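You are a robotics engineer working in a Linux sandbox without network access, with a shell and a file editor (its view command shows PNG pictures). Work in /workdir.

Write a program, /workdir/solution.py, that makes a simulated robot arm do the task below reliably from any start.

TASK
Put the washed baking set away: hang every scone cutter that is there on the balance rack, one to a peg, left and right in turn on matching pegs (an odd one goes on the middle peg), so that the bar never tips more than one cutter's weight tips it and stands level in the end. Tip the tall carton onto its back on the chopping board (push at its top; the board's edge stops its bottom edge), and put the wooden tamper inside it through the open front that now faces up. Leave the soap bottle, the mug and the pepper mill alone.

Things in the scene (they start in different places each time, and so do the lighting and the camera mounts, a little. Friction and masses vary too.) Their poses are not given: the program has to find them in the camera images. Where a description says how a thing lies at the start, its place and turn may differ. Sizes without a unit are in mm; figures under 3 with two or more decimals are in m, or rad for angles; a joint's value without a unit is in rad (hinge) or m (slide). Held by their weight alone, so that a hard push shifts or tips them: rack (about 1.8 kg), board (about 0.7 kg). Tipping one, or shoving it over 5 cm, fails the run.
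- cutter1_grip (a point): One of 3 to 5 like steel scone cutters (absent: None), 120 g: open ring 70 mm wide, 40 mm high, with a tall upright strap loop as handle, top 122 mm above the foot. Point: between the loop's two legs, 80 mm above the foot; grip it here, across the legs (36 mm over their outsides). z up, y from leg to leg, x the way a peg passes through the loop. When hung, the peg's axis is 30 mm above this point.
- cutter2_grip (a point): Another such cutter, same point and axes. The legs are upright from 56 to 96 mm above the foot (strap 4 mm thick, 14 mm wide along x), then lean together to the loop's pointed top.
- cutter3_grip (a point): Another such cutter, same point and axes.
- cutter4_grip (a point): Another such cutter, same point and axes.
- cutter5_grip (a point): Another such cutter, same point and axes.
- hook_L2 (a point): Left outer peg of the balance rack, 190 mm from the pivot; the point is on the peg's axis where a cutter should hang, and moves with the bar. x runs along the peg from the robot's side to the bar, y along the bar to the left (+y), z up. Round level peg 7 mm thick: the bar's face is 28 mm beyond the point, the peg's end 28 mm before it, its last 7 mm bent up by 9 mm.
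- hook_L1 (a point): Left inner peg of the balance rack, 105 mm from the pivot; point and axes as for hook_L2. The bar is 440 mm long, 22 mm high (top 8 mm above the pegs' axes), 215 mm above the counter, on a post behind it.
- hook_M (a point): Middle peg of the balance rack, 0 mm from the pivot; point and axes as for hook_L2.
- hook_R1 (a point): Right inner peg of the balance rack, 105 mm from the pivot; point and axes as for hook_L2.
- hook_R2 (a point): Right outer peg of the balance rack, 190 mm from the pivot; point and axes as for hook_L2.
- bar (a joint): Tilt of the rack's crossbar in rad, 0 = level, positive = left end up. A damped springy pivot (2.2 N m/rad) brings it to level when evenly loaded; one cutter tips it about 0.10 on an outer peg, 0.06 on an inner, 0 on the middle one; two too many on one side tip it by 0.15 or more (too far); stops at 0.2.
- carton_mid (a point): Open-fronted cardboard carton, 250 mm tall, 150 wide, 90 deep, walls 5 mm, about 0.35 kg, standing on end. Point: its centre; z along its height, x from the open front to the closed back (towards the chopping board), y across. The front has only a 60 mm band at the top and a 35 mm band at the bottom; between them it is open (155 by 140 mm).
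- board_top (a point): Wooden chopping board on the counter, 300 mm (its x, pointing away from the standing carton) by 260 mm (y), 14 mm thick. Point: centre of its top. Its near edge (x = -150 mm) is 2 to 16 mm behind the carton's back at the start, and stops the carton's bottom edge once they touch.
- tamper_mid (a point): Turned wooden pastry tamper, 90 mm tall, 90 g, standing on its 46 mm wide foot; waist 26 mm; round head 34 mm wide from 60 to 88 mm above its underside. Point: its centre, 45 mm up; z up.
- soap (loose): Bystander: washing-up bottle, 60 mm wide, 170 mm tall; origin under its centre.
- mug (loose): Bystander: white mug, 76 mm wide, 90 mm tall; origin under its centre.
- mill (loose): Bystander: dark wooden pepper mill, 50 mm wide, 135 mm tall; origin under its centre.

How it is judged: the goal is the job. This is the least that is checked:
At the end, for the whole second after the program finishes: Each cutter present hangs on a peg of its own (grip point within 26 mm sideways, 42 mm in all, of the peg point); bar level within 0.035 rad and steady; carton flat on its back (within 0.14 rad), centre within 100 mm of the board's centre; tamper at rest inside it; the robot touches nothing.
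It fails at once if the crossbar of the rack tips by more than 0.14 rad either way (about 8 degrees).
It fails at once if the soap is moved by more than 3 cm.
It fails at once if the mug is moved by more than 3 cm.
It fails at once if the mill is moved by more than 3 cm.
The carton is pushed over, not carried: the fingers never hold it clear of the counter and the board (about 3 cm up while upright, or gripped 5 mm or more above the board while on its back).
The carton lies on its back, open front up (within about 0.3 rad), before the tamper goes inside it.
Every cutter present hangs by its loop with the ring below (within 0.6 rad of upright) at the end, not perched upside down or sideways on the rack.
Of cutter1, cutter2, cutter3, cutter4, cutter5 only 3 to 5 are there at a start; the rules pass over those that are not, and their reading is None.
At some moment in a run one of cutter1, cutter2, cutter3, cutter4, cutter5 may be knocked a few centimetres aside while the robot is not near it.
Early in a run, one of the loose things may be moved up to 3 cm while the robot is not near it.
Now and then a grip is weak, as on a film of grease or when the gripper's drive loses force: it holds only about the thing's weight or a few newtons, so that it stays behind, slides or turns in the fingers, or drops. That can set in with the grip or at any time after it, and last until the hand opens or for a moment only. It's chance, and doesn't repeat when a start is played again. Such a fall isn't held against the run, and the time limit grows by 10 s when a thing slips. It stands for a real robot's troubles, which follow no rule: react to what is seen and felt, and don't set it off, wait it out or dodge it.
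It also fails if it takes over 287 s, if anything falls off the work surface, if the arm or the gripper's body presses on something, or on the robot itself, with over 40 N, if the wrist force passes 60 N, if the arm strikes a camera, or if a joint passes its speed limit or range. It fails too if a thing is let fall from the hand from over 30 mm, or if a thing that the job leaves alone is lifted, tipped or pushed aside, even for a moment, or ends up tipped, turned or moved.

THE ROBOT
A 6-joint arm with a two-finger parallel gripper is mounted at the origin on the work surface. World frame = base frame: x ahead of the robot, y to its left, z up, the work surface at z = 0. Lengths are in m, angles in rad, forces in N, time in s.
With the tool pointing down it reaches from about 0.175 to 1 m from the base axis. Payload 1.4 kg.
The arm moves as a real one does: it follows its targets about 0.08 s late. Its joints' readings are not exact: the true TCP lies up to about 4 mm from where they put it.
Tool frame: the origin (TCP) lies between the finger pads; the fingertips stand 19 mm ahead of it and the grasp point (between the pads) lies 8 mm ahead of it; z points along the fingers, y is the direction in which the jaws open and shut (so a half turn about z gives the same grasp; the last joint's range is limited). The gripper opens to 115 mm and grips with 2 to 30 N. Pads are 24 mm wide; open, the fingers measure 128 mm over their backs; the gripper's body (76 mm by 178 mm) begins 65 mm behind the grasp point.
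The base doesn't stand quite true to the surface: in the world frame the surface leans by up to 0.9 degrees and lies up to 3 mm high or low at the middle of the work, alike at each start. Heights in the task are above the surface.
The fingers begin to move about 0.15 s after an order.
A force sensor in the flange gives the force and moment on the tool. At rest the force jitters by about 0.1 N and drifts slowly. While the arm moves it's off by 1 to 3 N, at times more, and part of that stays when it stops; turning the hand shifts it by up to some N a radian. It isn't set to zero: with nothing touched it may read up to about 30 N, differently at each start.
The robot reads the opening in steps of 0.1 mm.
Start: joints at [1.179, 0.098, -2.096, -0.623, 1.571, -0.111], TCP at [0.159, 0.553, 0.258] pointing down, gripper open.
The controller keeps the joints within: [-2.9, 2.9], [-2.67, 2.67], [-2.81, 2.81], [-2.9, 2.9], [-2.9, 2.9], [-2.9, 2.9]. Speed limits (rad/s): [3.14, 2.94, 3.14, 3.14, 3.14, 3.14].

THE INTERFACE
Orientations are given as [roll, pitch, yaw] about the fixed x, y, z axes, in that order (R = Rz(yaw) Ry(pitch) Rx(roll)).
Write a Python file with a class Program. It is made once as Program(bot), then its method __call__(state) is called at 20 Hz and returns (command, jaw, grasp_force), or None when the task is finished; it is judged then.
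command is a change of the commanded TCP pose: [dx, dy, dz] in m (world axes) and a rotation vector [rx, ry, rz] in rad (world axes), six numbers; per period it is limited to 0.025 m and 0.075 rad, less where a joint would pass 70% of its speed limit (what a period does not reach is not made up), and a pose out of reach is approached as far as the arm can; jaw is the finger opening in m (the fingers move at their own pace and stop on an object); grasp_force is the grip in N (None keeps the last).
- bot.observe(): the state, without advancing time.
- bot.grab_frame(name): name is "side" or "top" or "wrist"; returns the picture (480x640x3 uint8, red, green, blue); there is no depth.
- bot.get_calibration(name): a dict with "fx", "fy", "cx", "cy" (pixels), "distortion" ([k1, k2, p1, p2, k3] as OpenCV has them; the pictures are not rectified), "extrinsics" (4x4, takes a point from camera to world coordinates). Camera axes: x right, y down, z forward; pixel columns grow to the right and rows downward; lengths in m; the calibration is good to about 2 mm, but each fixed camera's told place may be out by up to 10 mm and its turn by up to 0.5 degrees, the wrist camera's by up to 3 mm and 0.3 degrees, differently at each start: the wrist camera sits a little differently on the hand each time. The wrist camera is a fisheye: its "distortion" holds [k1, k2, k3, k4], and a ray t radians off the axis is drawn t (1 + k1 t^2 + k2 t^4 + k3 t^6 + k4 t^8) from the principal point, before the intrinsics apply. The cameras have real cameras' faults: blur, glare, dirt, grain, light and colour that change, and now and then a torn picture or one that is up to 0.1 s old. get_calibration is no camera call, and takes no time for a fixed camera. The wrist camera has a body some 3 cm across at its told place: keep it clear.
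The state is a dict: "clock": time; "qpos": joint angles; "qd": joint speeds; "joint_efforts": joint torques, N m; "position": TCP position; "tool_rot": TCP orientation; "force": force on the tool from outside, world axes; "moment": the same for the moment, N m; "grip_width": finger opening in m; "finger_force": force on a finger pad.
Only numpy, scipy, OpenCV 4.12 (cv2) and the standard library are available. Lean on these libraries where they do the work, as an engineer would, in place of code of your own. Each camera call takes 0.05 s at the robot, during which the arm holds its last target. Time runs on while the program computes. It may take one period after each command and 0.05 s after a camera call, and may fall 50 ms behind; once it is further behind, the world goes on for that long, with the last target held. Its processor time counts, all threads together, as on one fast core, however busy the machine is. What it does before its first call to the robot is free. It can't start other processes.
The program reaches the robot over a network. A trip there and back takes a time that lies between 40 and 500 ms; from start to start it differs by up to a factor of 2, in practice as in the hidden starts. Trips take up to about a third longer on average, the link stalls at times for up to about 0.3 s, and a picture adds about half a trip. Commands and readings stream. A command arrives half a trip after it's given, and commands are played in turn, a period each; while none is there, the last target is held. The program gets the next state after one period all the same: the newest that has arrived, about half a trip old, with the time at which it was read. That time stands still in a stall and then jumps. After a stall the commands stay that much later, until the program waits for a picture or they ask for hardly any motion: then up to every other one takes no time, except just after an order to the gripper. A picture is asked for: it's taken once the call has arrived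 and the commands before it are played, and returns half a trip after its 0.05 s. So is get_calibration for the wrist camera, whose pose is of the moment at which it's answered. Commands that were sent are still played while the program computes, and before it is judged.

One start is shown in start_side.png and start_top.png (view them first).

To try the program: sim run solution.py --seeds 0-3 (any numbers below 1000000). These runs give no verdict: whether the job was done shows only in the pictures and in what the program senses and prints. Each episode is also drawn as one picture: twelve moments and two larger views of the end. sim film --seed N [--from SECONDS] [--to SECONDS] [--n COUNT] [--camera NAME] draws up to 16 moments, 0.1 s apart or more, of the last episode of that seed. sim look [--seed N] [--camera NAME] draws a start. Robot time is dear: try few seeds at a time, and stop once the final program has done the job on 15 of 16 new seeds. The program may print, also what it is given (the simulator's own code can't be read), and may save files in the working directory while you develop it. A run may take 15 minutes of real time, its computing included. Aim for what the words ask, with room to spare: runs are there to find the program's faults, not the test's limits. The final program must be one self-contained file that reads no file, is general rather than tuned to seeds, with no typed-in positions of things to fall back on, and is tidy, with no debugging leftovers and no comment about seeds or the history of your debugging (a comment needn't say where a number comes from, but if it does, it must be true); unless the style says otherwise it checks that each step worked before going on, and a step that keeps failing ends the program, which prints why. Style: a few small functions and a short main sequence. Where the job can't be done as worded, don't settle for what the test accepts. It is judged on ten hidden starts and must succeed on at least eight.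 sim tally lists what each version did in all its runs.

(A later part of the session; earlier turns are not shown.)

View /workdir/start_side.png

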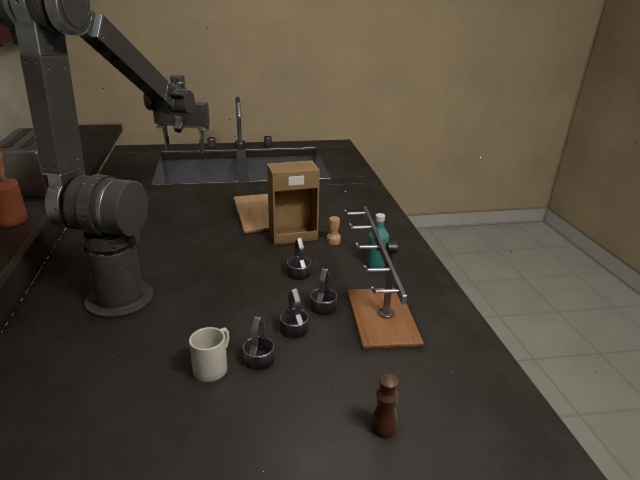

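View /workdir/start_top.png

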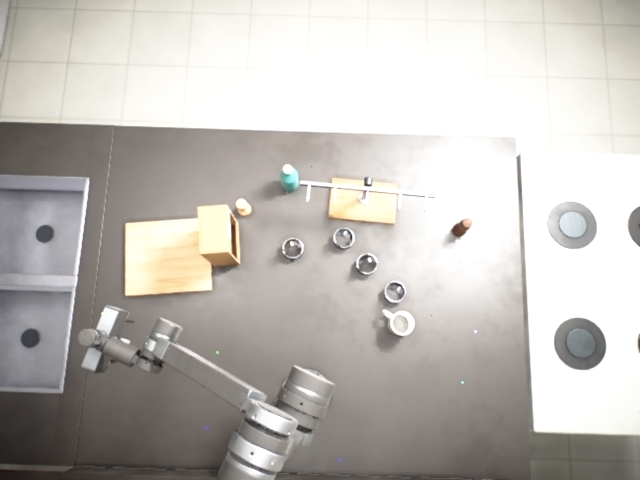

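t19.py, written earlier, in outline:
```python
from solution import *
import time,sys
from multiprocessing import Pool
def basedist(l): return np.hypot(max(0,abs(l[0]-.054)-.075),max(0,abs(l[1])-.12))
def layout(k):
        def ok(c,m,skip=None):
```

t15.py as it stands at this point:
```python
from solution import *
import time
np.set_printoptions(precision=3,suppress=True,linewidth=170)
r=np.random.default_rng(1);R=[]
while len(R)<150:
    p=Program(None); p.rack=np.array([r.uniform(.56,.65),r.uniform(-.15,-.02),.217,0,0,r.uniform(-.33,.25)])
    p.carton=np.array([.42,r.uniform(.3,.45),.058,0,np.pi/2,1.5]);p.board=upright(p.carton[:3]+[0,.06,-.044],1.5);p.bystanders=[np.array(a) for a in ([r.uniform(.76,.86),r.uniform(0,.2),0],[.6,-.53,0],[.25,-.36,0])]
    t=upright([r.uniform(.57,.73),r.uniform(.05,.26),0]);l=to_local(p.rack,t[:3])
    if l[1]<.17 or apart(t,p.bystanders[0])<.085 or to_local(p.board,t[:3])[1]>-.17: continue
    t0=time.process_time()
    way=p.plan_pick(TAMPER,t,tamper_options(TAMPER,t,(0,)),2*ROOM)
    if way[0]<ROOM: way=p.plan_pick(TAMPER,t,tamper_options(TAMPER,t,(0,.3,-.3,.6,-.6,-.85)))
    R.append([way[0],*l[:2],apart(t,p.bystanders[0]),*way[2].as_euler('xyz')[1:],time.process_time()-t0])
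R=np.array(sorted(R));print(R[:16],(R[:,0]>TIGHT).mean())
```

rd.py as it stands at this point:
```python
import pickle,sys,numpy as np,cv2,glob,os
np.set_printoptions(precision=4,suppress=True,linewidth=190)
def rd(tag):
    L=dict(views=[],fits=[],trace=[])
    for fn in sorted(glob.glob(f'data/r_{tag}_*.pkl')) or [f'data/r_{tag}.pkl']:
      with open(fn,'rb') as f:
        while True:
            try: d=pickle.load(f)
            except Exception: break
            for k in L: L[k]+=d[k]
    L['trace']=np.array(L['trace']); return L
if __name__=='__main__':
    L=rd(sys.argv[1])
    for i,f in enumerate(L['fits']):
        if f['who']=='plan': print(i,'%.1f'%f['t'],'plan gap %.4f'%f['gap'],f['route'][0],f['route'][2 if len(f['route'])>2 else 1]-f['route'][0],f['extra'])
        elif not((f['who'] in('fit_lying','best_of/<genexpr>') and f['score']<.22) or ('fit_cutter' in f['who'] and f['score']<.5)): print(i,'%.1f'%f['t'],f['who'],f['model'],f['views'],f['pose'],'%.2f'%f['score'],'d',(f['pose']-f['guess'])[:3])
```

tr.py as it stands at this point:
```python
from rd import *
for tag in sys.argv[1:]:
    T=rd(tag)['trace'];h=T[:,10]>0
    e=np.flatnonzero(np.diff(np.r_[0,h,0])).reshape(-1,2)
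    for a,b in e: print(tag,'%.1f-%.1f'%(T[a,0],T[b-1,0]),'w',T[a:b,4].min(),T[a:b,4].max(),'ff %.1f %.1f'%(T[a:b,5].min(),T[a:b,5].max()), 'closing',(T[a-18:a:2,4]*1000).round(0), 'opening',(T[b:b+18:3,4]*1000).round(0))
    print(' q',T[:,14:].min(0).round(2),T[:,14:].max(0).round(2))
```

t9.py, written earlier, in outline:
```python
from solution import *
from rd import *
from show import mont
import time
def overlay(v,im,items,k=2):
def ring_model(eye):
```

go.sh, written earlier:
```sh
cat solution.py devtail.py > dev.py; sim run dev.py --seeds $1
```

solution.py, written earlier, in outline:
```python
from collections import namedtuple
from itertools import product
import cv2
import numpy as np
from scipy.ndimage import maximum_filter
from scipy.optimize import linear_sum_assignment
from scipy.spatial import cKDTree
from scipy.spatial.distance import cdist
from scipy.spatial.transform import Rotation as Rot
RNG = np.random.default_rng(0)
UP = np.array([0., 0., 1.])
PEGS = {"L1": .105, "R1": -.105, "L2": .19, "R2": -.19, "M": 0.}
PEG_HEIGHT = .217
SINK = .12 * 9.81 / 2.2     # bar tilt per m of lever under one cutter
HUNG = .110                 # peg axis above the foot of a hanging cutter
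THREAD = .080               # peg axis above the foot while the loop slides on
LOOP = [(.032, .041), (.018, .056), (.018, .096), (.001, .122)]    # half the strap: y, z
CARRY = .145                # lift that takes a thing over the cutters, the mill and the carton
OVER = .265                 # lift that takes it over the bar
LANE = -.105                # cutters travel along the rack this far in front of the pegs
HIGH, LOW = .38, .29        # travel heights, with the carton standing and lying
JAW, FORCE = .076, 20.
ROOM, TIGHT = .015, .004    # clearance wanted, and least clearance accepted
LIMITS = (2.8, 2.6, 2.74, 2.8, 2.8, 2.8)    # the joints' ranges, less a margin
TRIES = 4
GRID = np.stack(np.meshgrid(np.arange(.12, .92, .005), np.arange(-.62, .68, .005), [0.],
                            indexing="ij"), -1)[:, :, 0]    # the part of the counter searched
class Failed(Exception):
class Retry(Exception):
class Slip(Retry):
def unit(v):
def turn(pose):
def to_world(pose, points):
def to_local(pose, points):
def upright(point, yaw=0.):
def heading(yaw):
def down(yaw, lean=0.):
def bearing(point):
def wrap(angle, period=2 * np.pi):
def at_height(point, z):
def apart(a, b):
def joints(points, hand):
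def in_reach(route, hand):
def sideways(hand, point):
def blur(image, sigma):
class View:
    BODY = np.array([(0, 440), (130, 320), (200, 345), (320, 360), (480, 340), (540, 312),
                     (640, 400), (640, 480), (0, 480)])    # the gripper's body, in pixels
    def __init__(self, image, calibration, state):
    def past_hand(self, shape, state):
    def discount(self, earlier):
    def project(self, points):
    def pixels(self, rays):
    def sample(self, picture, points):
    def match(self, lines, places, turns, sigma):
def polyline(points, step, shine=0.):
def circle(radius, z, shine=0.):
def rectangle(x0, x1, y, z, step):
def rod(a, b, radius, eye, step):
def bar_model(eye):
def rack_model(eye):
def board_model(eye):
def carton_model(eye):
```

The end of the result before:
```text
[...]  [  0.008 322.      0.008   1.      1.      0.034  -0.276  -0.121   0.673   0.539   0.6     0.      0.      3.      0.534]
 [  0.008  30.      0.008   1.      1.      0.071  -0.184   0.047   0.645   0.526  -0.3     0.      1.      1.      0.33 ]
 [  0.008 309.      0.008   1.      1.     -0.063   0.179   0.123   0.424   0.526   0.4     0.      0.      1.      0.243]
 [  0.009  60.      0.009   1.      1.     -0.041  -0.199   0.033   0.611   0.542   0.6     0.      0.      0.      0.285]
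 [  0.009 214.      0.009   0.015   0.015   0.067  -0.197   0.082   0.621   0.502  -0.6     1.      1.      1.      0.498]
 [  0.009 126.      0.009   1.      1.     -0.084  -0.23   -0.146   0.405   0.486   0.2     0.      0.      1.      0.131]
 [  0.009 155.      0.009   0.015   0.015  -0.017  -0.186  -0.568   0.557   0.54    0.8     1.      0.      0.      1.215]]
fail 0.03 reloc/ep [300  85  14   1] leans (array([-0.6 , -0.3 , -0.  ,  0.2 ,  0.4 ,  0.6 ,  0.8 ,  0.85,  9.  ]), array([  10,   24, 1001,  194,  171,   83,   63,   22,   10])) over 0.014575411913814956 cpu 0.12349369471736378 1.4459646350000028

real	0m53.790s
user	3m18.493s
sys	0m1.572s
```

```bash
cd /workdir && cat > t15.py <<'E'
from t19 import *
def runt(k):
    p=layout(k);r=np.random.default_rng(k+9999)
    while True:
        t=upright([r.uniform(.55,.73),r.uniform(.05,.27),0]);l=to_local(p.rack,t[:3])
        if basedist(l)>.045 and apart(t,p.bystanders[0])>.08 and (np.abs(to_local(p.board,t[:3]))[:2]>(.24,.17)).any() and all(apart(t,c)>.08 for c in p.cutters): break
    t0=time.process_time();way=p.plan_tamper(TAMPER,t,to_world(p.carton,(.038,0,-.012)))
    return [way[0],k,*l[:2],apart(t,p.bystanders[0]),*way[2].as_euler('xyz')[1:],way[1][3][2],time.process_time()-t0]
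if __name__=='__main__':
    R=np.array(sorted(Pool(4).map(runt,range(400))));print(R[:20],(R[:,0]>TIGHT).mean(),(R[:,7]>.3).mean(),R[:,-1].max())
E
OMP_NUM_THREADS=1 python3 t15.py; cat droptail.py
```

```text
[[ -0.004  78.     -0.      0.184   0.254   0.6     1.733   0.217   0.439]
 [ -0.003 197.      0.001   0.18    0.261   0.85    1.658   0.217   0.465]
 [  0.     74.      0.068   0.207   0.117  -0.6    -0.751   0.217   0.454]
 [  0.001   1.      0.014   0.196   0.146  -0.6    -0.381   0.217   0.431]
 [  0.001 126.      0.084   0.228   0.097   0.3     0.522   0.337   0.38 ]
 [  0.003 292.      0.039   0.231   0.137   0.85    1.416   0.337   0.448]
 [  0.004 169.      0.035   0.229   0.135   0.6     1.425   0.217   0.423]
 [  0.005 217.     -0.021   0.169   0.277   0.85    1.921   0.217   0.411]
 [  0.005  21.      0.018   0.197   0.257   0.85    1.924   0.217   0.428]
 [  0.006 363.      0.002   0.183   0.116   0.85    1.998   0.217   0.38 ]
 [  0.006  47.      0.052   0.189   0.151   0.85   -0.502   0.337   0.51 ]
 [  0.006 348.      0.105   0.217   0.087   0.      0.739   0.337   0.367]
 [  0.006  93.      0.014   0.25    0.091  -0.6    -0.137   0.217   0.466]
 [  0.006 279.      0.02    0.196   0.2     0.85    1.702   0.217   0.371]
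 [  0.007 338.     -0.019   0.173   0.145   0.85    1.416   0.217   0.425]
 [  0.007  55.      0.01    0.175   0.163   0.85    1.958   0.217   0.376]
 [  0.007 280.      0.066   0.212   0.119  -0.6    -1.011   0.217   0.398]
 [  0.007  71.      0.147   0.211   0.082   0.      0.139   0.217   0.376]
 [  0.007 339.      0.212   0.067   0.09   -0.     -0.81    0.217   0.375]
 [  0.008 304.     -0.047   0.197   0.309   0.6     2.057   0.217   0.445]] 0.9825 0.055 0.6071377560000002
_P2 = Program
class Program(_P2):
    n = 0; was = False; t0 = 0; until = -1
    PLAN = @PLAN@
    def __call__(s, st):
        r = super().__call__(st)
        if r is None: return r
        if s.load and not s.was: s.n += 1; s.t0 = st['clock']; s.done = False
        s.was = bool(s.load)
        if s.load and s.n in s.PLAN and not s.done and st['clock'] - s.t0 > s.PLAN[s.n]:
            s.done = True; s.until = st['clock'] + .35; s.w = s.load.width + .008; print('DROP', s.load.kind.name, st['clock'], st['position'])
        if st['clock'] < s.until: return r[0], s.w, r[2]
        return r
    def next_cutter(s):
        if @STOP@: raise Failed('test over')
        yield from super().next_cutter()
```

```bash
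cd /workdir && time bash go.sh 22-23
```

```text
seed 22: ran (128.67 s, 5.78 s of it while the program computed)
  peaks (forces smoothed over 0.04 s; joint_speed as a share of its limit): {'wrist_N': 2.11, 'joint_speed': 0.39}
  printed:
    tag 12500324
    Done: carton tipped, tamper inside, cutters on L1 R1 M
seed 23: ran (155.86 s, 6.88 s of it while the program computed)
  peaks (forces smoothed over 0.04 s; joint_speed as a share of its limit): {'wrist_N': 2.35, 'joint_speed': 0.48}
  printed:
    tag 14540173
    Done: carton tipped, tamper inside, cutters on L1 R1 L2 R2
seed 22 drawn, picture: /workdir/pics/film_30_22.png
seed 23 drawn, picture: /workdir/pics/film_30_23.png
2 run

real	2m8.817s
user	0m0.029s
sys	0m0.008s
```

View /workdir/pics/film_30_23.png

```bash
cd /workdir && python3 rd.py 14540173 | grep -E "plan|held|note_hung|refit|take"; python3 tr.py 14540173 12500324
```

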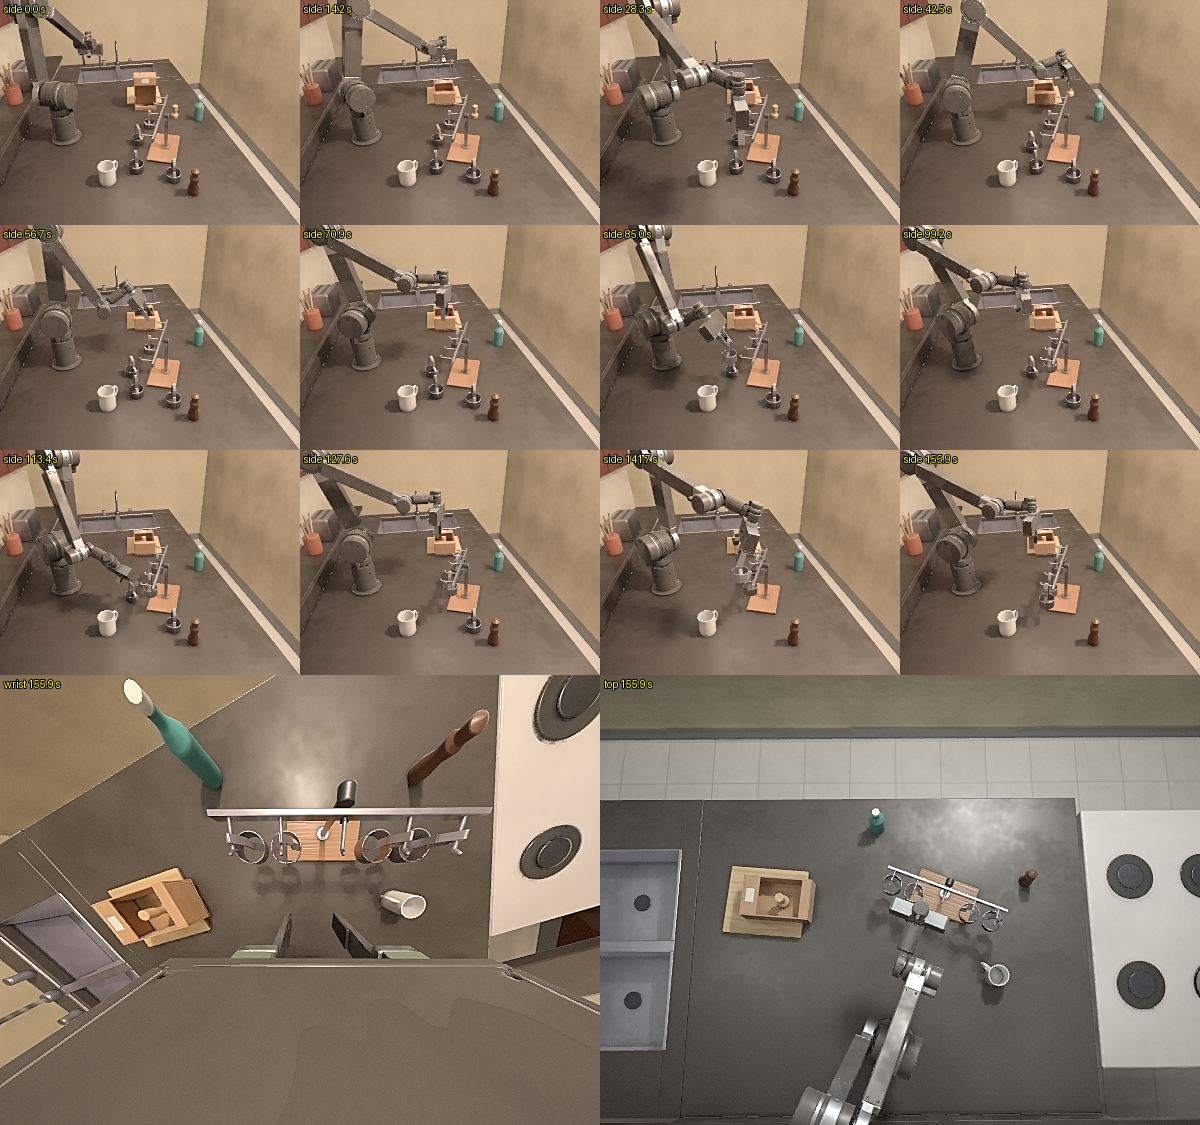

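```text
9 29.5 note_hung/refit_bar bar_model [8, 9, 7, 11] [ 0.4963 -0.1875  0.22   -0.0139  0.     -0.3738] 0.59 d [0.0001 0.0004 0.0002]
28 29.5 plan gap 0.0070 [0.6888 0.1068 0.0717] [0.   0.   0.05] [3.1416 0.     0.4538]
29 29.5 plan gap 0.0150 [0.6888 0.1068 0.0717] [0.   0.   0.05] [ 3.1416 -0.3     0.1538]
30 37.5 take tamper_model [12] [0.6861 0.1059 0.0021 0.     0.     0.    ] 0.64 d [-0.0028 -0.0009  0.0024]
31 40.4 check_hold/held_pose tamper_model [13] [0.6858 0.1069 0.0529 0.     0.     0.    ] 0.30 d [-0.003   0.0001  0.0032]
32 40.4 check_hold/held_pose tamper_model [13] [ 0.6862  0.1031  0.0164  0.     -0.0101  0.    ] 0.26 d [-0.0026 -0.0037 -0.0184]
33 45.2 check_hold/held_pose tamper_model [14] [0.5229 0.4091 0.1484 0.     0.     0.    ] 0.24 d [-0.0024 -0.0002  0.0036]
34 45.2 check_hold/held_pose tamper_model [14] [0.523  0.4065 0.1152 0.     0.0091 0.    ] 0.26 d [-0.0022 -0.0028 -0.0146]
41 51.3 plan gap 0.0150 [0.5032 0.022  0.0806] [0.   0.   0.05] [ 3.1416 -0.6    -0.33  ]
49 54.7 plan gap 0.0150 [0.5032 0.0222 0.0822] [0.   0.   0.05] [ 3.1416 -0.6    -0.3036]
50 58.5 take cutter_model [19] [ 0.5009  0.0233 -0.001   0.      0.     -0.3036] 0.77 d [-0.0023  0.0011 -0.0012]
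51 61.3 check_hold/held_pose cutter_model [20] [ 0.5002  0.0242  0.0472  0.      0.     -0.3036] 0.38 d [-0.003   0.0019 -0.003 ]
52 61.3 check_hold/held_pose cutter_model [20] [ 0.5004  0.0242  0.0475  0.     -0.0068 -0.3036] 0.39 d [-0.0028  0.002   0.0124]
53 64.9 hang/refit_bar bar_model [21, 22] [ 0.494  -0.1848  0.2202 -0.0032  0.     -0.3693] 0.63 d [-0.0023  0.0027  0.0002]
54 64.9 check_hold/held_pose cutter_model [22] [ 0.4606 -0.0595  0.1452  0.      0.     -0.3738] 0.32 d [-0.0023  0.0021 -0.0028]
55 64.9 check_hold/held_pose cutter_model [22] [ 0.4616 -0.06    0.1464  0.     -0.023  -0.3738] 0.39 d [-0.0014  0.0016  0.0133]
56 72.3 note_hung/refit_bar bar_model [23, 24] [ 0.497  -0.1857  0.2211 -0.0728  0.     -0.3737] 0.62 d [ 0.003  -0.0009  0.0009]
57 72.3 note_hung rim_model [23, 24] [ 0.5307 -0.0884  0.1027  0.      0.     -0.3737] 1.56 d [-0.0027 -0.0009 -0.0008]
58 72.3 plan gap 0.0150 [ 0.3741 -0.3455  0.0861] [0.   0.   0.05] [ 3.1416 -0.6     0.1188]
66 75.6 plan gap 0.0150 [ 0.3745 -0.3452  0.0879] [0.   0.   0.05] [ 3.1416 -0.6     0.1188]
67 79.1 take cutter_model [27] [ 0.3726 -0.3451  0.0033  0.      0.      0.1188] 0.77 d [-0.0019  0.0002 -0.0025]
68 81.8 check_hold/held_pose cutter_model [28] [ 0.3722 -0.3451  0.0509  0.      0.      0.1188] 0.36 d [-0.0023  0.0001 -0.0049]
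69 81.8 check_hold/held_pose cutter_model [28] [ 0.3721 -0.3452  0.0509  0.      0.0029  0.1188] 0.36 d [-0.0023  0.      0.01  ]
70 85.9 hang/refit_bar bar_model [29, 30] [ 0.4929 -0.1857  0.2203 -0.0688  0.     -0.3719] 0.62 d [-0.0041 -0.0001 -0.0008]
71 85.9 check_hold/held_pose cutter_model [30] [ 0.385  -0.2537  0.145   0.     -0.     -0.3737] 0.35 d [-0.002   0.0014 -0.0041]
72 85.9 check_hold/held_pose cutter_model [30] [ 0.3851 -0.2538  0.1449  0.     -0.0026 -0.3737] 0.35 d [-0.0019  0.0013  0.0108]
73 93.1 note_hung/refit_bar bar_model [31, 32] [ 0.4957 -0.1868  0.2211 -0.0088  0.     -0.3713] 0.61 d [ 0.0029 -0.0011  0.0008]
74 93.1 note_hung rim_model [31, 32] [ 0.456  -0.2843  0.1114  0.      0.     -0.3713] 1.28 d [ 0.0002 -0.0003 -0.0006]
75 104.0 note_hung/refit_bar bar_model [36, 35, 37, 33] [ 0.496  -0.1879  0.22   -0.0125  0.     -0.372 ] 0.56 d [ 0.0002 -0.001  -0.0012]
83 104.0 plan gap 0.0112 [ 0.3692 -0.1846  0.0833] [0.   0.   0.05] [ 3.1416 -0.6     0.6996]
91 109.1 plan gap 0.0104 [ 0.37   -0.1847  0.084 ] [0.   0.   0.05] [ 3.1416 -0.6     0.6996]
92 113.1 take cutter_model [42] [ 0.3693 -0.1867  0.0012  0.      0.      0.6996] 0.69 d [-0.0007 -0.002  -0.0008]
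93 115.8 check_hold/held_pose cutter_model [43] [ 0.3679 -0.185   0.0485  0.     -0.      0.6996] 0.36 d [-0.0021 -0.0003 -0.0035]
94 115.8 check_hold/held_pose cutter_model [43] [ 0.3673 -0.1854  0.0486  0.      0.0134  0.6996] 0.38 d [-0.0027 -0.0007  0.0116]
95 120.3 hang/refit_bar bar_model [44, 45] [ 0.4938 -0.1834  0.2208  0.0006  0.     -0.3687] 0.54 d [-0.0021  0.0045  0.0009]
96 120.3 check_hold/held_pose cutter_model [45] [ 0.491   0.0178  0.1465  0.     -0.     -0.372 ] 0.36 d [-0.0023  0.0007 -0.0015]
97 120.3 check_hold/held_pose cutter_model [45] [ 0.4904  0.0178  0.1466  0.      0.0119 -0.372 ] 0.38 d [-0.0029  0.0007  0.0136]
98 128.2 note_hung/refit_bar bar_model [46, 47] [ 0.497  -0.1853  0.2209 -0.1047  0.     -0.372 ] 0.51 d [ 0.0032 -0.0019  0.    ]
99 128.2 note_hung rim_model [46, 47] [ 0.562  -0.0096  0.0886  0.      0.     -0.372 ] 1.69 d [-0.0018 -0.0011 -0.0024]
100 128.2 plan gap 0.0122 [ 0.5386 -0.4357  0.0872] [0.   0.   0.05] [ 3.1416  0.3    -0.066 ]
106 132.1 plan gap 0.0125 [ 0.5362 -0.434   0.0874] [0.   0.   0.05] [ 3.1416  0.3    -0.0396]
107 135.6 take cutter_model [50] [ 0.537  -0.4328  0.0056  0.      0.     -0.0396] 0.71 d [0.0008 0.0012 0.0002]
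108 138.3 check_hold/held_pose cutter_model [51] [ 0.537  -0.4339  0.0565  0.      0.     -0.0396] 0.55 d [0.0008 0.0001 0.0011]
109 138.3 check_hold/held_pose cutter_model [51] [ 0.5378 -0.4339  0.0562  0.     -0.0177 -0.0396] 0.57 d [0.0017 0.0001 0.0159]
110 144.7 hang/refit_bar bar_model [52, 53] [ 0.4962 -0.1888  0.2213 -0.1132  0.     -0.3718] 0.52 d [-0.0008 -0.0035  0.0005]
111 144.7 check_hold/held_pose cutter_model [53] [ 0.3572 -0.3324  0.1492  0.      0.     -0.372 ] 0.45 d [0.0006 0.001  0.0004]
112 144.7 check_hold/held_pose cutter_model [53] [ 0.3579 -0.3327  0.1496  0.     -0.0179 -0.372 ] 0.47 d [0.0013 0.0006 0.0158]
113 151.8 note_hung/refit_bar bar_model [54, 55] [ 0.4948 -0.1853  0.2214 -0.0204  0.     -0.3728] 0.53 d [-0.0013  0.0035  0.0001]
114 151.8 note_hung rim_model [54, 55] [ 0.4253 -0.3635  0.1116  0.      0.     -0.3728] 1.46 d [ 0.0015 -0.002  -0.0036]
115 154.5 check_level/refit_bar bar_model [56, 57] [ 0.4965 -0.1859  0.2223 -0.018   0.     -0.3733] 0.54 d [ 0.0016 -0.0006  0.0009]
14540173 39.0-47.1 w 0.03335 0.03335 ff 20.0 20.0 closing [74. 74. 74. 74. 71. 58. 42. 33. 33.] opening [33. 33. 37. 57. 60. 60.]
14540173 60.0-67.6 w 0.03596 0.03596 ff 15.2 20.0 closing [76. 76. 76. 76. 72. 56. 40. 36. 36.] opening [36. 36. 45. 57. 58. 58.]
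14540173 80.6-88.4 w 0.03596 0.03596 ff 19.9 19.9 closing [76. 76. 76. 76. 72. 59. 43. 36. 36.] opening [36. 36. 42. 57. 58. 58.]
14540173 114.5-123.1 w 0.03596 0.03596 ff 20.0 20.0 closing [76. 76. 76. 76. 72. 59. 43. 36. 36.] opening [36. 36. 36. 37. 55. 58.]
14540173 137.1-147.5 w 0.035815 0.035815 ff 20.0 20.0 closing [76. 76. 76. 76. 73. 60. 45. 36. 36.] opening [36. 36. 37. 55. 58. 58.]
 q [-1.17 -0.68 -2.75 -2.24  1.35 -1.61] [ 1.18  0.74 -1.47 -0.    2.17  0.82]
12500324 40.8-48.8 w 0.03335 0.03335 ff 20.0 20.0 closing [74. 74. 74. 74. 68. 68. 37. 33. 33.] opening [33. 33. 40. 58. 60. 60.]
12500324 61.4-69.0 w 0.03596 0.03596 ff 20.0 20.0 closing [76. 76. 76. 76. 73. 60. 46. 36. 36.] opening [36. 36. 43. 57. 58. 58.]
12500324 80.5-87.8 w 0.035815 0.035815 ff 20.0 20.0 closing [76. 76. 76. 76. 67. 52. 37. 36. 36.] opening [36. 36. 43. 57. 58. 58.]
12500324 113.3-120.5 w 0.035815 0.035815 ff 20.0 20.0 closing [76. 76. 76. 76. 70. 54. 38. 36. 36.] opening [36. 36. 43. 57. 58. 58.]
 q [-1.09 -0.71 -2.57 -1.58  1.3  -1.37] [ 1.18  0.69 -1.86 -0.14  1.63  1.08]
```

```bash
cd /workdir && time bash go.sh 918,919,909 || true
```

```text
seed 918: ran (172.4 s, 7.03 s of it while the program computed)
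  peaks (forces smoothed over 0.04 s; joint_speed as a share of its limit): {'wrist_N': 2.1, 'joint_speed': 0.42}
  printed:
    tag 16270126
    Done: carton tipped, tamper inside, cutters on L1 R1 L2 R2 M
seed 919: ran (35.92 s, 3.72 s of it while the program computed)
  peaks (forces smoothed over 0.04 s; joint_speed as a share of its limit): {'wrist_N': 2.29, 'joint_speed': 0.38}
  printed:
    tag 14290035
    Stopped: no room to take the tamper
seed 909: ran (152.48 s, 5.97 s of it while the program computed)
  peaks (forces smoothed over 0.04 s; joint_speed as a share of its limit): {'wrist_N': 2.47, 'joint_speed': 0.46}
  printed:
    tag 15290396
    Done: carton tipped, tamper inside, cutters on L1 R1 M
seed 909 drawn, picture: /workdir/pics/film_33_909.png
seed 918 drawn, picture: /workdir/pics/film_33_918.png
seed 919 drawn, picture: /workdir/pics/film_33_919.png
3 run

real	2m27.014s
user	0m0.037s
sys	0m0.004s
```

View /workdir/pics/film_33_919.png

```bash
cd /workdir && python3 rd.py 14290035; for t in 16270126 15290396; do python3 rd.py $t | grep -E "plan|find_rack "; done
```

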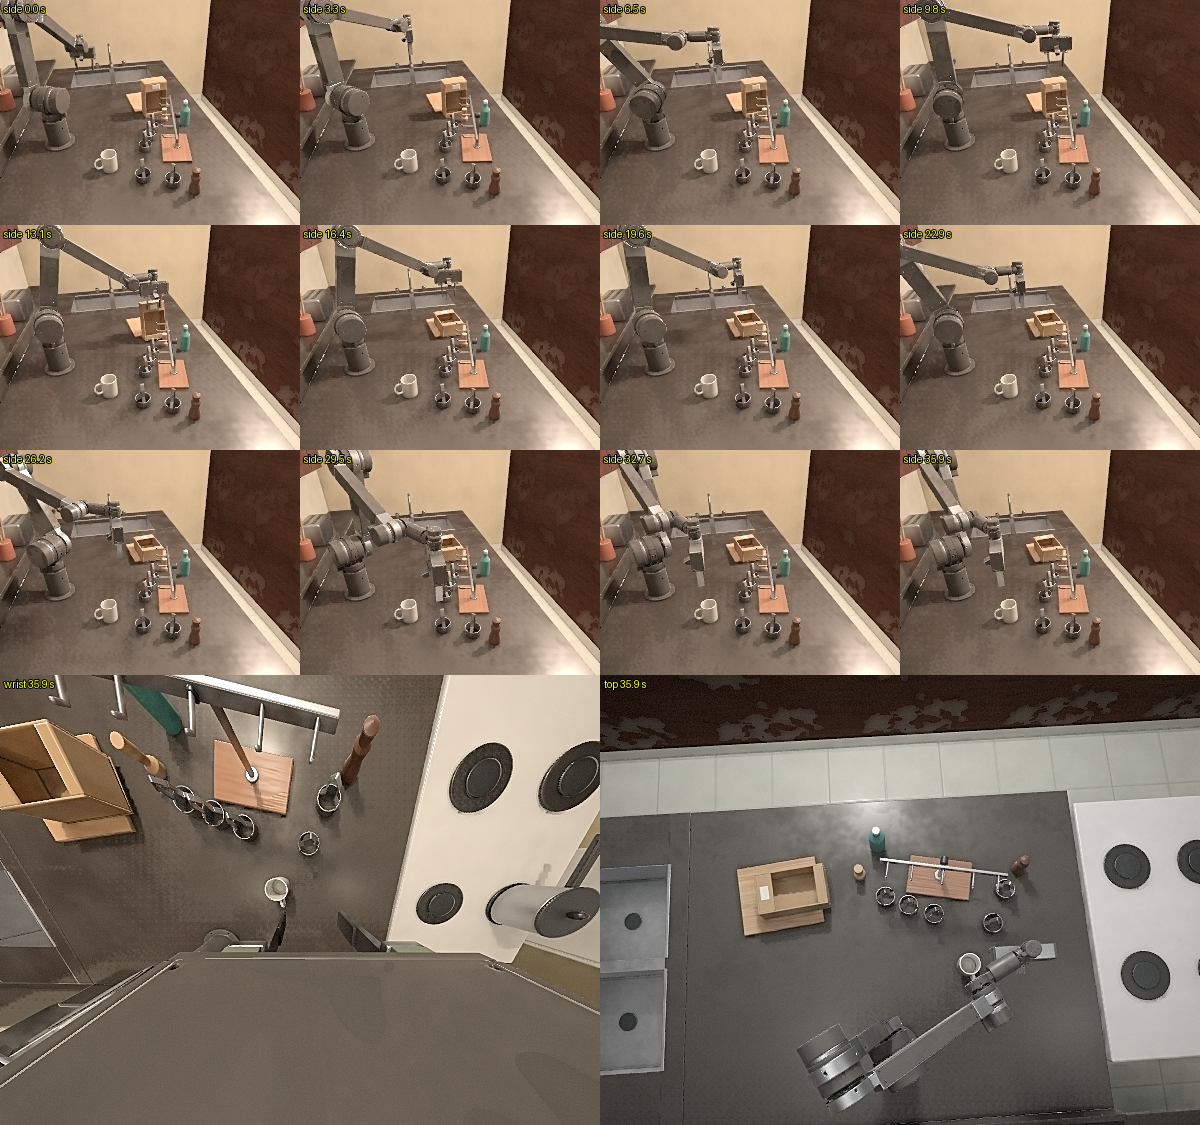

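```text
0 7.1 tip_carton/search board_model [0, 1] [0.5898 0.4033 0.014  0.     0.     1.6868] 0.60 d [0.1398 0.0033 0.    ]
1 7.1 tip_carton/search board_model [0, 1] [0.5911 0.4038 0.0057 0.     0.     1.688 ] 0.99 d [ 0.0013  0.0005 -0.0083]
2 7.1 tip_carton/search carton_model [0, 1, 2] [0.6077 0.2018 0.1207 0.     0.     1.7014] 0.44 d [-0.0072  0.0006  0.    ]
3 7.1 tip_carton/search carton_model [0, 1, 2] [0.6072 0.2018 0.121  0.     0.     1.692 ] 0.65 d [-0.0005  0.      0.0004]
4 20.2 tip_carton/search carton_model [3, 4] [0.5895 0.3434 0.0547 0.     1.5708 1.6853] 0.52 d [-0.0085 -0.0009  0.    ]
5 20.2 tip_carton/search carton_model [3, 4] [0.5899 0.3434 0.0562 0.     1.5708 1.6852] 0.77 d [0.0004 0.     0.0015]
6 31.4 find_rack/search rack_model [7, 9, 8, 6] [ 0.5697 -0.1971  0.217   0.      0.     -0.1914] 0.43 d [-0.0503 -0.0471  0.    ]
7 31.4 find_rack/search rack_model [7, 9, 8, 6] [ 0.5697 -0.1982  0.2162  0.      0.     -0.1885] 0.58 d [ 0.     -0.001  -0.0008]
8 31.4 find_rack bar_model [9, 8, 7, 11] [ 0.5693 -0.1979  0.2167 -0.0112  0.     -0.1922] 0.54 d [-0.0004  0.0002  0.0005]
9 31.4 note_hung/refit_bar bar_model [9, 8, 7, 11] [ 0.5693 -0.1982  0.2166 -0.0092  0.     -0.192 ] 0.54 d [ 0.     -0.0002 -0.    ]
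10 31.4 bystanders  [] [ 0.78   0.015  0.645  0.095  0.28  -0.285] 0.00 d [0.78  0.015 0.645]
11 31.4 find_cutters/fit_cutter rim_model [10, 9, 11] [ 0.5544 -0.4509  0.001   0.      0.      0.    ] 1.34 d [-0.0006 -0.0009  0.001 ]
12 31.4 find_cutters/fit_cutter rim_model [8, 9, 7] [ 0.4784 -0.1753 -0.0029  0.      0.      0.    ] 1.44 d [-0.0016 -0.0003 -0.0029]
13 31.4 find_cutters/fit_cutter rim_model [7, 6, 8] [ 0.5566  0.0025 -0.0052  0.      0.      0.    ] 1.54 d [ 0.0016  0.0025 -0.0052]
14 31.4 find_cutters/fit_cutter rim_model [11, 10, 9] [ 0.4271 -0.3912 -0.0012  0.      0.      0.    ] 1.45 d [-0.0029 -0.0012 -0.0012]
15 31.4 find_cutters/fit_cutter rim_model [7, 8, 9] [ 0.5179 -0.0821 -0.0042  0.      0.      0.    ] 1.51 d [-0.0021 -0.0021 -0.0042]
18 31.4 best_of/<genexpr> tamper_model [7, 6, 5] [ 0.6556  0.0968 -0.0042  0.      0.      0.    ] 0.60 d [-0.0094 -0.0082 -0.0042]
29 31.4 plan gap -0.0138 [0.6556 0.0968 0.0678] [-0.0989 -0.0146  0.03  ] [3.1416 0.     0.1466]
30 31.4 plan gap -0.0138 [0.6556 0.0968 0.0678] [-0.0989 -0.0146  0.03  ] [3.1416 0.     0.1466]
8 30.7 find_rack bar_model [7, 8, 9, 6] [ 0.6019 -0.1165  0.2184 -0.0162  0.      0.0595] 0.56 d [-0.0001  0.0011  0.0001]
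29 30.7 plan gap 0.0300 [0.6528 0.2959 0.0689] [0.   0.   0.05] [3.1416 0.     0.7255]
41 52.8 plan gap 0.0093 [0.5782 0.1342 0.0799] [-0.0897  0.0072  0.01  ] [ 3.1416 -0.6     0.6204]
49 56.1 plan gap 0.0077 [0.578  0.1342 0.0812] [-0.0899  0.0048  0.01  ] [ 3.1416 -0.6     0.6468]
50 56.1 plan gap -0.0020 [0.578  0.1342 0.0812] [-0.0399  0.0021  0.05  ] [ 3.1416 -0.85    0.6468]
51 56.1 plan gap 0.0048 [0.578  0.1342 0.0282] [-0.0652  0.0254  0.04  ] [ 3.1416 -0.8    -0.3719]
60 76.7 plan gap 0.0150 [ 0.5386 -0.1742  0.0856] [-0.0382 -0.012   0.05  ] [ 3.1416 -0.4     0.3036]
67 79.5 plan gap 0.0150 [ 0.5375 -0.1759  0.0823] [0.   0.   0.05] [ 3.1416 -0.4     0.3036]
85 108.4 plan gap 0.0150 [0.4853 0.0471 0.08  ] [0.   0.   0.05] [ 3.1416 -0.2     0.2244]
93 112.4 plan gap 0.0150 [0.4852 0.0478 0.0786] [0.   0.   0.05] [ 3.1416 -0.2     0.2508]
102 129.1 plan gap 0.0150 [ 0.443  -0.087   0.0823] [0.   0.   0.05] [ 3.1416  0.     -0.0396]
110 131.8 plan gap 0.0150 [ 0.4425 -0.0874  0.0816] [0.   0.   0.05] [ 3.1416  0.     -0.066 ]
119 148.7 plan gap 0.0150 [ 0.3169 -0.2926  0.0833] [0.   0.   0.05] [ 3.1416  0.     -0.0132]
127 151.8 plan gap 0.0150 [ 0.3155 -0.2927  0.0822] [0.   0.   0.05] [3.1416 0.     0.0132]
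8 29.9 find_rack bar_model [8, 9, 7, 11] [ 0.5135 -0.1577  0.2176 -0.0059  0.     -0.0224] 0.55 d [-0.0005 -0.      0.0008]
27 29.9 plan gap 0.0098 [0.68   0.1486 0.0697] [0.   0.   0.05] [3.1416 0.     0.2152]
28 29.9 plan gap 0.0150 [0.68   0.1486 0.0697] [0.   0.   0.05] [ 3.1416 -0.3    -1.2848]
40 52.4 plan gap 0.0021 [ 0.4855 -0.449   0.084 ] [0.   0.   0.05] [ 3.1416 -0.2    -0.33  ]
41 52.4 plan gap 0.0150 [ 0.4855 -0.449   0.084 ] [-0.0378  0.013   0.01  ] [ 3.1416 -0.6    -0.33  ]
49 57.7 plan gap 0.0150 [ 0.4374 -0.4734  0.0849] [0.   0.   0.05] [ 3.1416  0.     -0.3036]
58 75.2 plan gap 0.0045 [0.5511 0.1162 0.0776] [0.0398 0.0037 0.01  ] [3.1416 0.3    0.0924]
59 75.2 plan gap 0.0150 [0.5511 0.1162 0.0776] [0.0398 0.0037 0.028 ] [3.1416 0.6    0.0924]
66 78.3 plan gap 0.0024 [0.5508 0.1158 0.0793] [0.0399 0.0026 0.01  ] [3.1416 0.3    0.066 ]
67 78.3 plan gap 0.0150 [0.5508 0.1158 0.0793] [0.0399 0.0026 0.028 ] [3.1416 0.6    0.066 ]
71 89.8 plan gap 0.0150 [0.36   0.14   0.0869] [ 0.0562 -0.0172  0.2031] [-3.1416  0.6     0.066 ]
72 89.8 plan gap 0.0150 [0.375  0.13   0.0869] [ 0.0412 -0.0072  0.2031] [ 3.1416  0.6    -1.284 ]
80 100.4 plan gap 0.0150 [0.3593 0.142  0.08  ] [0.   0.   0.05] [3.1416 0.     0.066 ]
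97 128.2 plan gap 0.0150 [ 0.3729 -0.2384  0.0818] [0.   0.   0.05] [3.1416 0.     0.0132]
105 133.2 plan gap 0.0150 [ 0.3744 -0.2388  0.0823] [0.   0.   0.05] [3.1416 0.     0.0396]
```

```bash
cd /workdir && cat > t20.py <<'E'
from solution import *
from rd import *
import pickle
tags=[14290035,16270126,15290396,15570015,15490018,12500324,14540173,14870184,15860315,16040303,12800264,14070112]
D=[]
for tag in tags:
    L=rd(tag);F=L['fits']
    b=next(f for f in F if f['who']=='bystanders');rack=next(f for f in F if f['who']=='find_rack')['pose']
    board=[f for f in F if f.get('model')=='board_model'][-1]['pose'];carton=[f for f in F if f.get('model')=='carton_model'][-1]['pose']
    V=L['views'][5:12]
    on_base = ~outside(upright(to_world(rack, (.054, 0, 0)), rack[5]), .105, .15)
    free = ~on_base & outside(board, .17, .14) & outside(carton, .135, .085)
    D.append((tag,V,free,b['pose'].reshape(3,2)))
pickle.dump(D[:6],open('data/sv0.pkl','wb'));pickle.dump(D[6:],open('data/sv1.pkl','wb'))
E
python3 t20.py; cat > t21.py <<'E'
from solution import *
import pickle
np.set_printoptions(precision=2,suppress=True,linewidth=190)
D=pickle.load(open('data/sv0.pkl','rb'))+pickle.load(open('data/sv1.pkl','rb'))
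def top(h,free,true):
    h=h*free;near=distance_from([true])<.07
    p=GRID[near][np.argmax(h[near])];q=GRID[~near][np.argmax(h[~near])]
    return '%.2f(%.2f,%.2f)%2.0f'%(h[~near].max()/h[near].max(),*q[:2],1000*apart(p,true))
for tag,V,free,b in D:
    W=[View(d['im'],d['cal'],d['st']) for d in V]
    if tag==14290035: b[1]=peaks(coloured(W,(1,-1,0),(.02,.07,.12))*free*(GRID[...,1]<-.3),1)[0][:2]
    o=[top(coloured(W,(-1,1,0),(.03,.07,.11)),free,b[0]),top(coloured(W,(.3,.3,.3),(.02,.05,.08))*ringed(W,circle(.037,.09,.5)),free,b[2]),'|']
    for mix,hs in (((1,-1,0),(.02,.07,.12)),((1,-1.3,0),(.02,.07,.12)),((1,-1.7,.5),(.02,.07,.12)),((1,-2,.7),(.02,.07,.12)),((1,-1.7,.7),(.02,.07,.12))): o.append(top(coloured(W,mix,hs),free,b[1]))
    print(tag,*o)
E
python3 t21.py
```

```text
14290035 0.55(0.72,-0.02) 0 0.15(0.86,0.02) 0 | 1.02(0.65,0.10) 0 0.97(0.54,-0.09)11 0.90(0.54,-0.06)11 0.97(0.54,-0.06)11 0.76(0.83,0.04) 5
16270126 0.61(0.70,0.22) 0 0.35(0.45,0.33) 0 | 0.51(0.52,0.33) 0 0.64(0.59,0.15) 0 0.65(0.66,0.25) 0 0.72(0.65,0.23) 0 0.64(0.66,0.25) 7
15290396 0.65(0.86,0.11) 0 0.14(0.66,0.15) 0 | 0.73(0.46,0.29) 7 0.87(0.47,0.29)14 0.83(0.48,0.28)11 0.90(0.53,0.10)14 0.75(0.88,0.07) 7
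15570015 0.57(0.78,0.16) 0 0.13(0.63,0.25) 0 | 0.63(0.64,0.26) 0 0.75(0.55,-0.37)10 0.76(0.55,-0.37)10 0.81(0.55,-0.37)11 0.71(0.84,0.13) 7
15490018 0.61(0.55,-0.09) 0 0.15(0.38,-0.29) 0 | 0.64(0.65,0.16) 0 0.87(0.52,-0.04) 5 0.85(0.52,-0.04) 5 0.97(0.52,-0.05) 5 0.70(0.85,0.08) 5
12500324 0.63(0.44,0.68) 0 0.18(0.50,0.66) 0 | 0.65(0.67,0.15) 0 0.80(0.45,-0.12)10 0.79(0.45,-0.12)10 0.90(0.45,-0.12)18 0.67(0.90,0.14) 5
14540173 0.66(0.87,0.09) 0 0.26(0.52,-0.44) 0 | 0.63(0.62,-0.59) 0 0.71(0.52,0.03) 0 0.70(0.39,-0.33) 0 0.74(0.39,-0.33) 0 0.69(0.55,0.65) 0
14870184 0.63(0.55,0.19) 0 0.21(0.28,-0.61) 0 | 0.71(0.60,0.19) 0 0.88(0.81,0.03) 5 0.93(0.81,0.03) 5 1.04(0.81,0.03)11 0.77(0.82,0.07)15
15860315 0.56(0.87,-0.04) 0 0.32(0.28,-0.61) 5 | 0.81(0.52,0.27) 0 0.90(0.46,-0.14)20 0.85(0.46,-0.12)20 0.92(0.46,-0.14)20 0.98(0.19,0.65)15
16040303 0.51(0.85,0.10)22 0.25(0.24,0.32) 0 | 0.70(0.45,0.29) 0 0.83(0.44,-0.32) 5 0.80(0.47,-0.32) 5 0.90(0.47,-0.32) 5 0.61(0.61,-0.56)16
12800264 0.63(0.76,0.02) 0 0.35(0.13,-0.40) 0 | 0.76(0.88,0.09) 0 0.78(0.88,0.09)20 0.85(0.88,0.08)20 0.85(0.88,0.09)20 0.95(0.88,0.08) 5
14070112 0.61(0.82,0.23) 0 0.16(0.80,0.18) 0 | 0.69(0.60,0.22) 0 0.74(0.43,-0.26) 5 0.73(0.43,-0.26) 0 0.78(0.43,-0.26) 5 0.77(0.89,0.22) 7
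```

```bash
cd /workdir && cat > t22.py <<'E'
from t9 import *
D=pickle.load(open('data/sv0.pkl','rb'))+pickle.load(open('data/sv1.pkl','rb'))
out=[]
for tag,V,free,b in D[:8]:
    W=[View(d['im'],d['cal'],d['st']) for d in V]
    if tag==14290035: b[1]=peaks(coloured(W,(1,-1,0),(.02,.07,.12))*free*(GRID[...,1]<-.3),1)[0][:2]
    p=np.r_[b[1],0]
    for v in nearest(W,p,3):
        im=overlay(v,V[W.index(v)]['im'],[(lambda e:rod((0,0,0),(0,0,.135),.025,e,.015),upright(p))],3)
        im=cv2.copyMakeBorder(im,200,200,200,200,0);c=(v.project(p[None]+.07*UP)[0]*3+200).astype(int)
        im=im[c[1]-150:c[1]+150,c[0]-150:c[0]+150];out.append(np.uint8(255*(im/255)**.6))
mont(out,6,'a.png')
E
python3 t22.py
```

View /workdir/a.png

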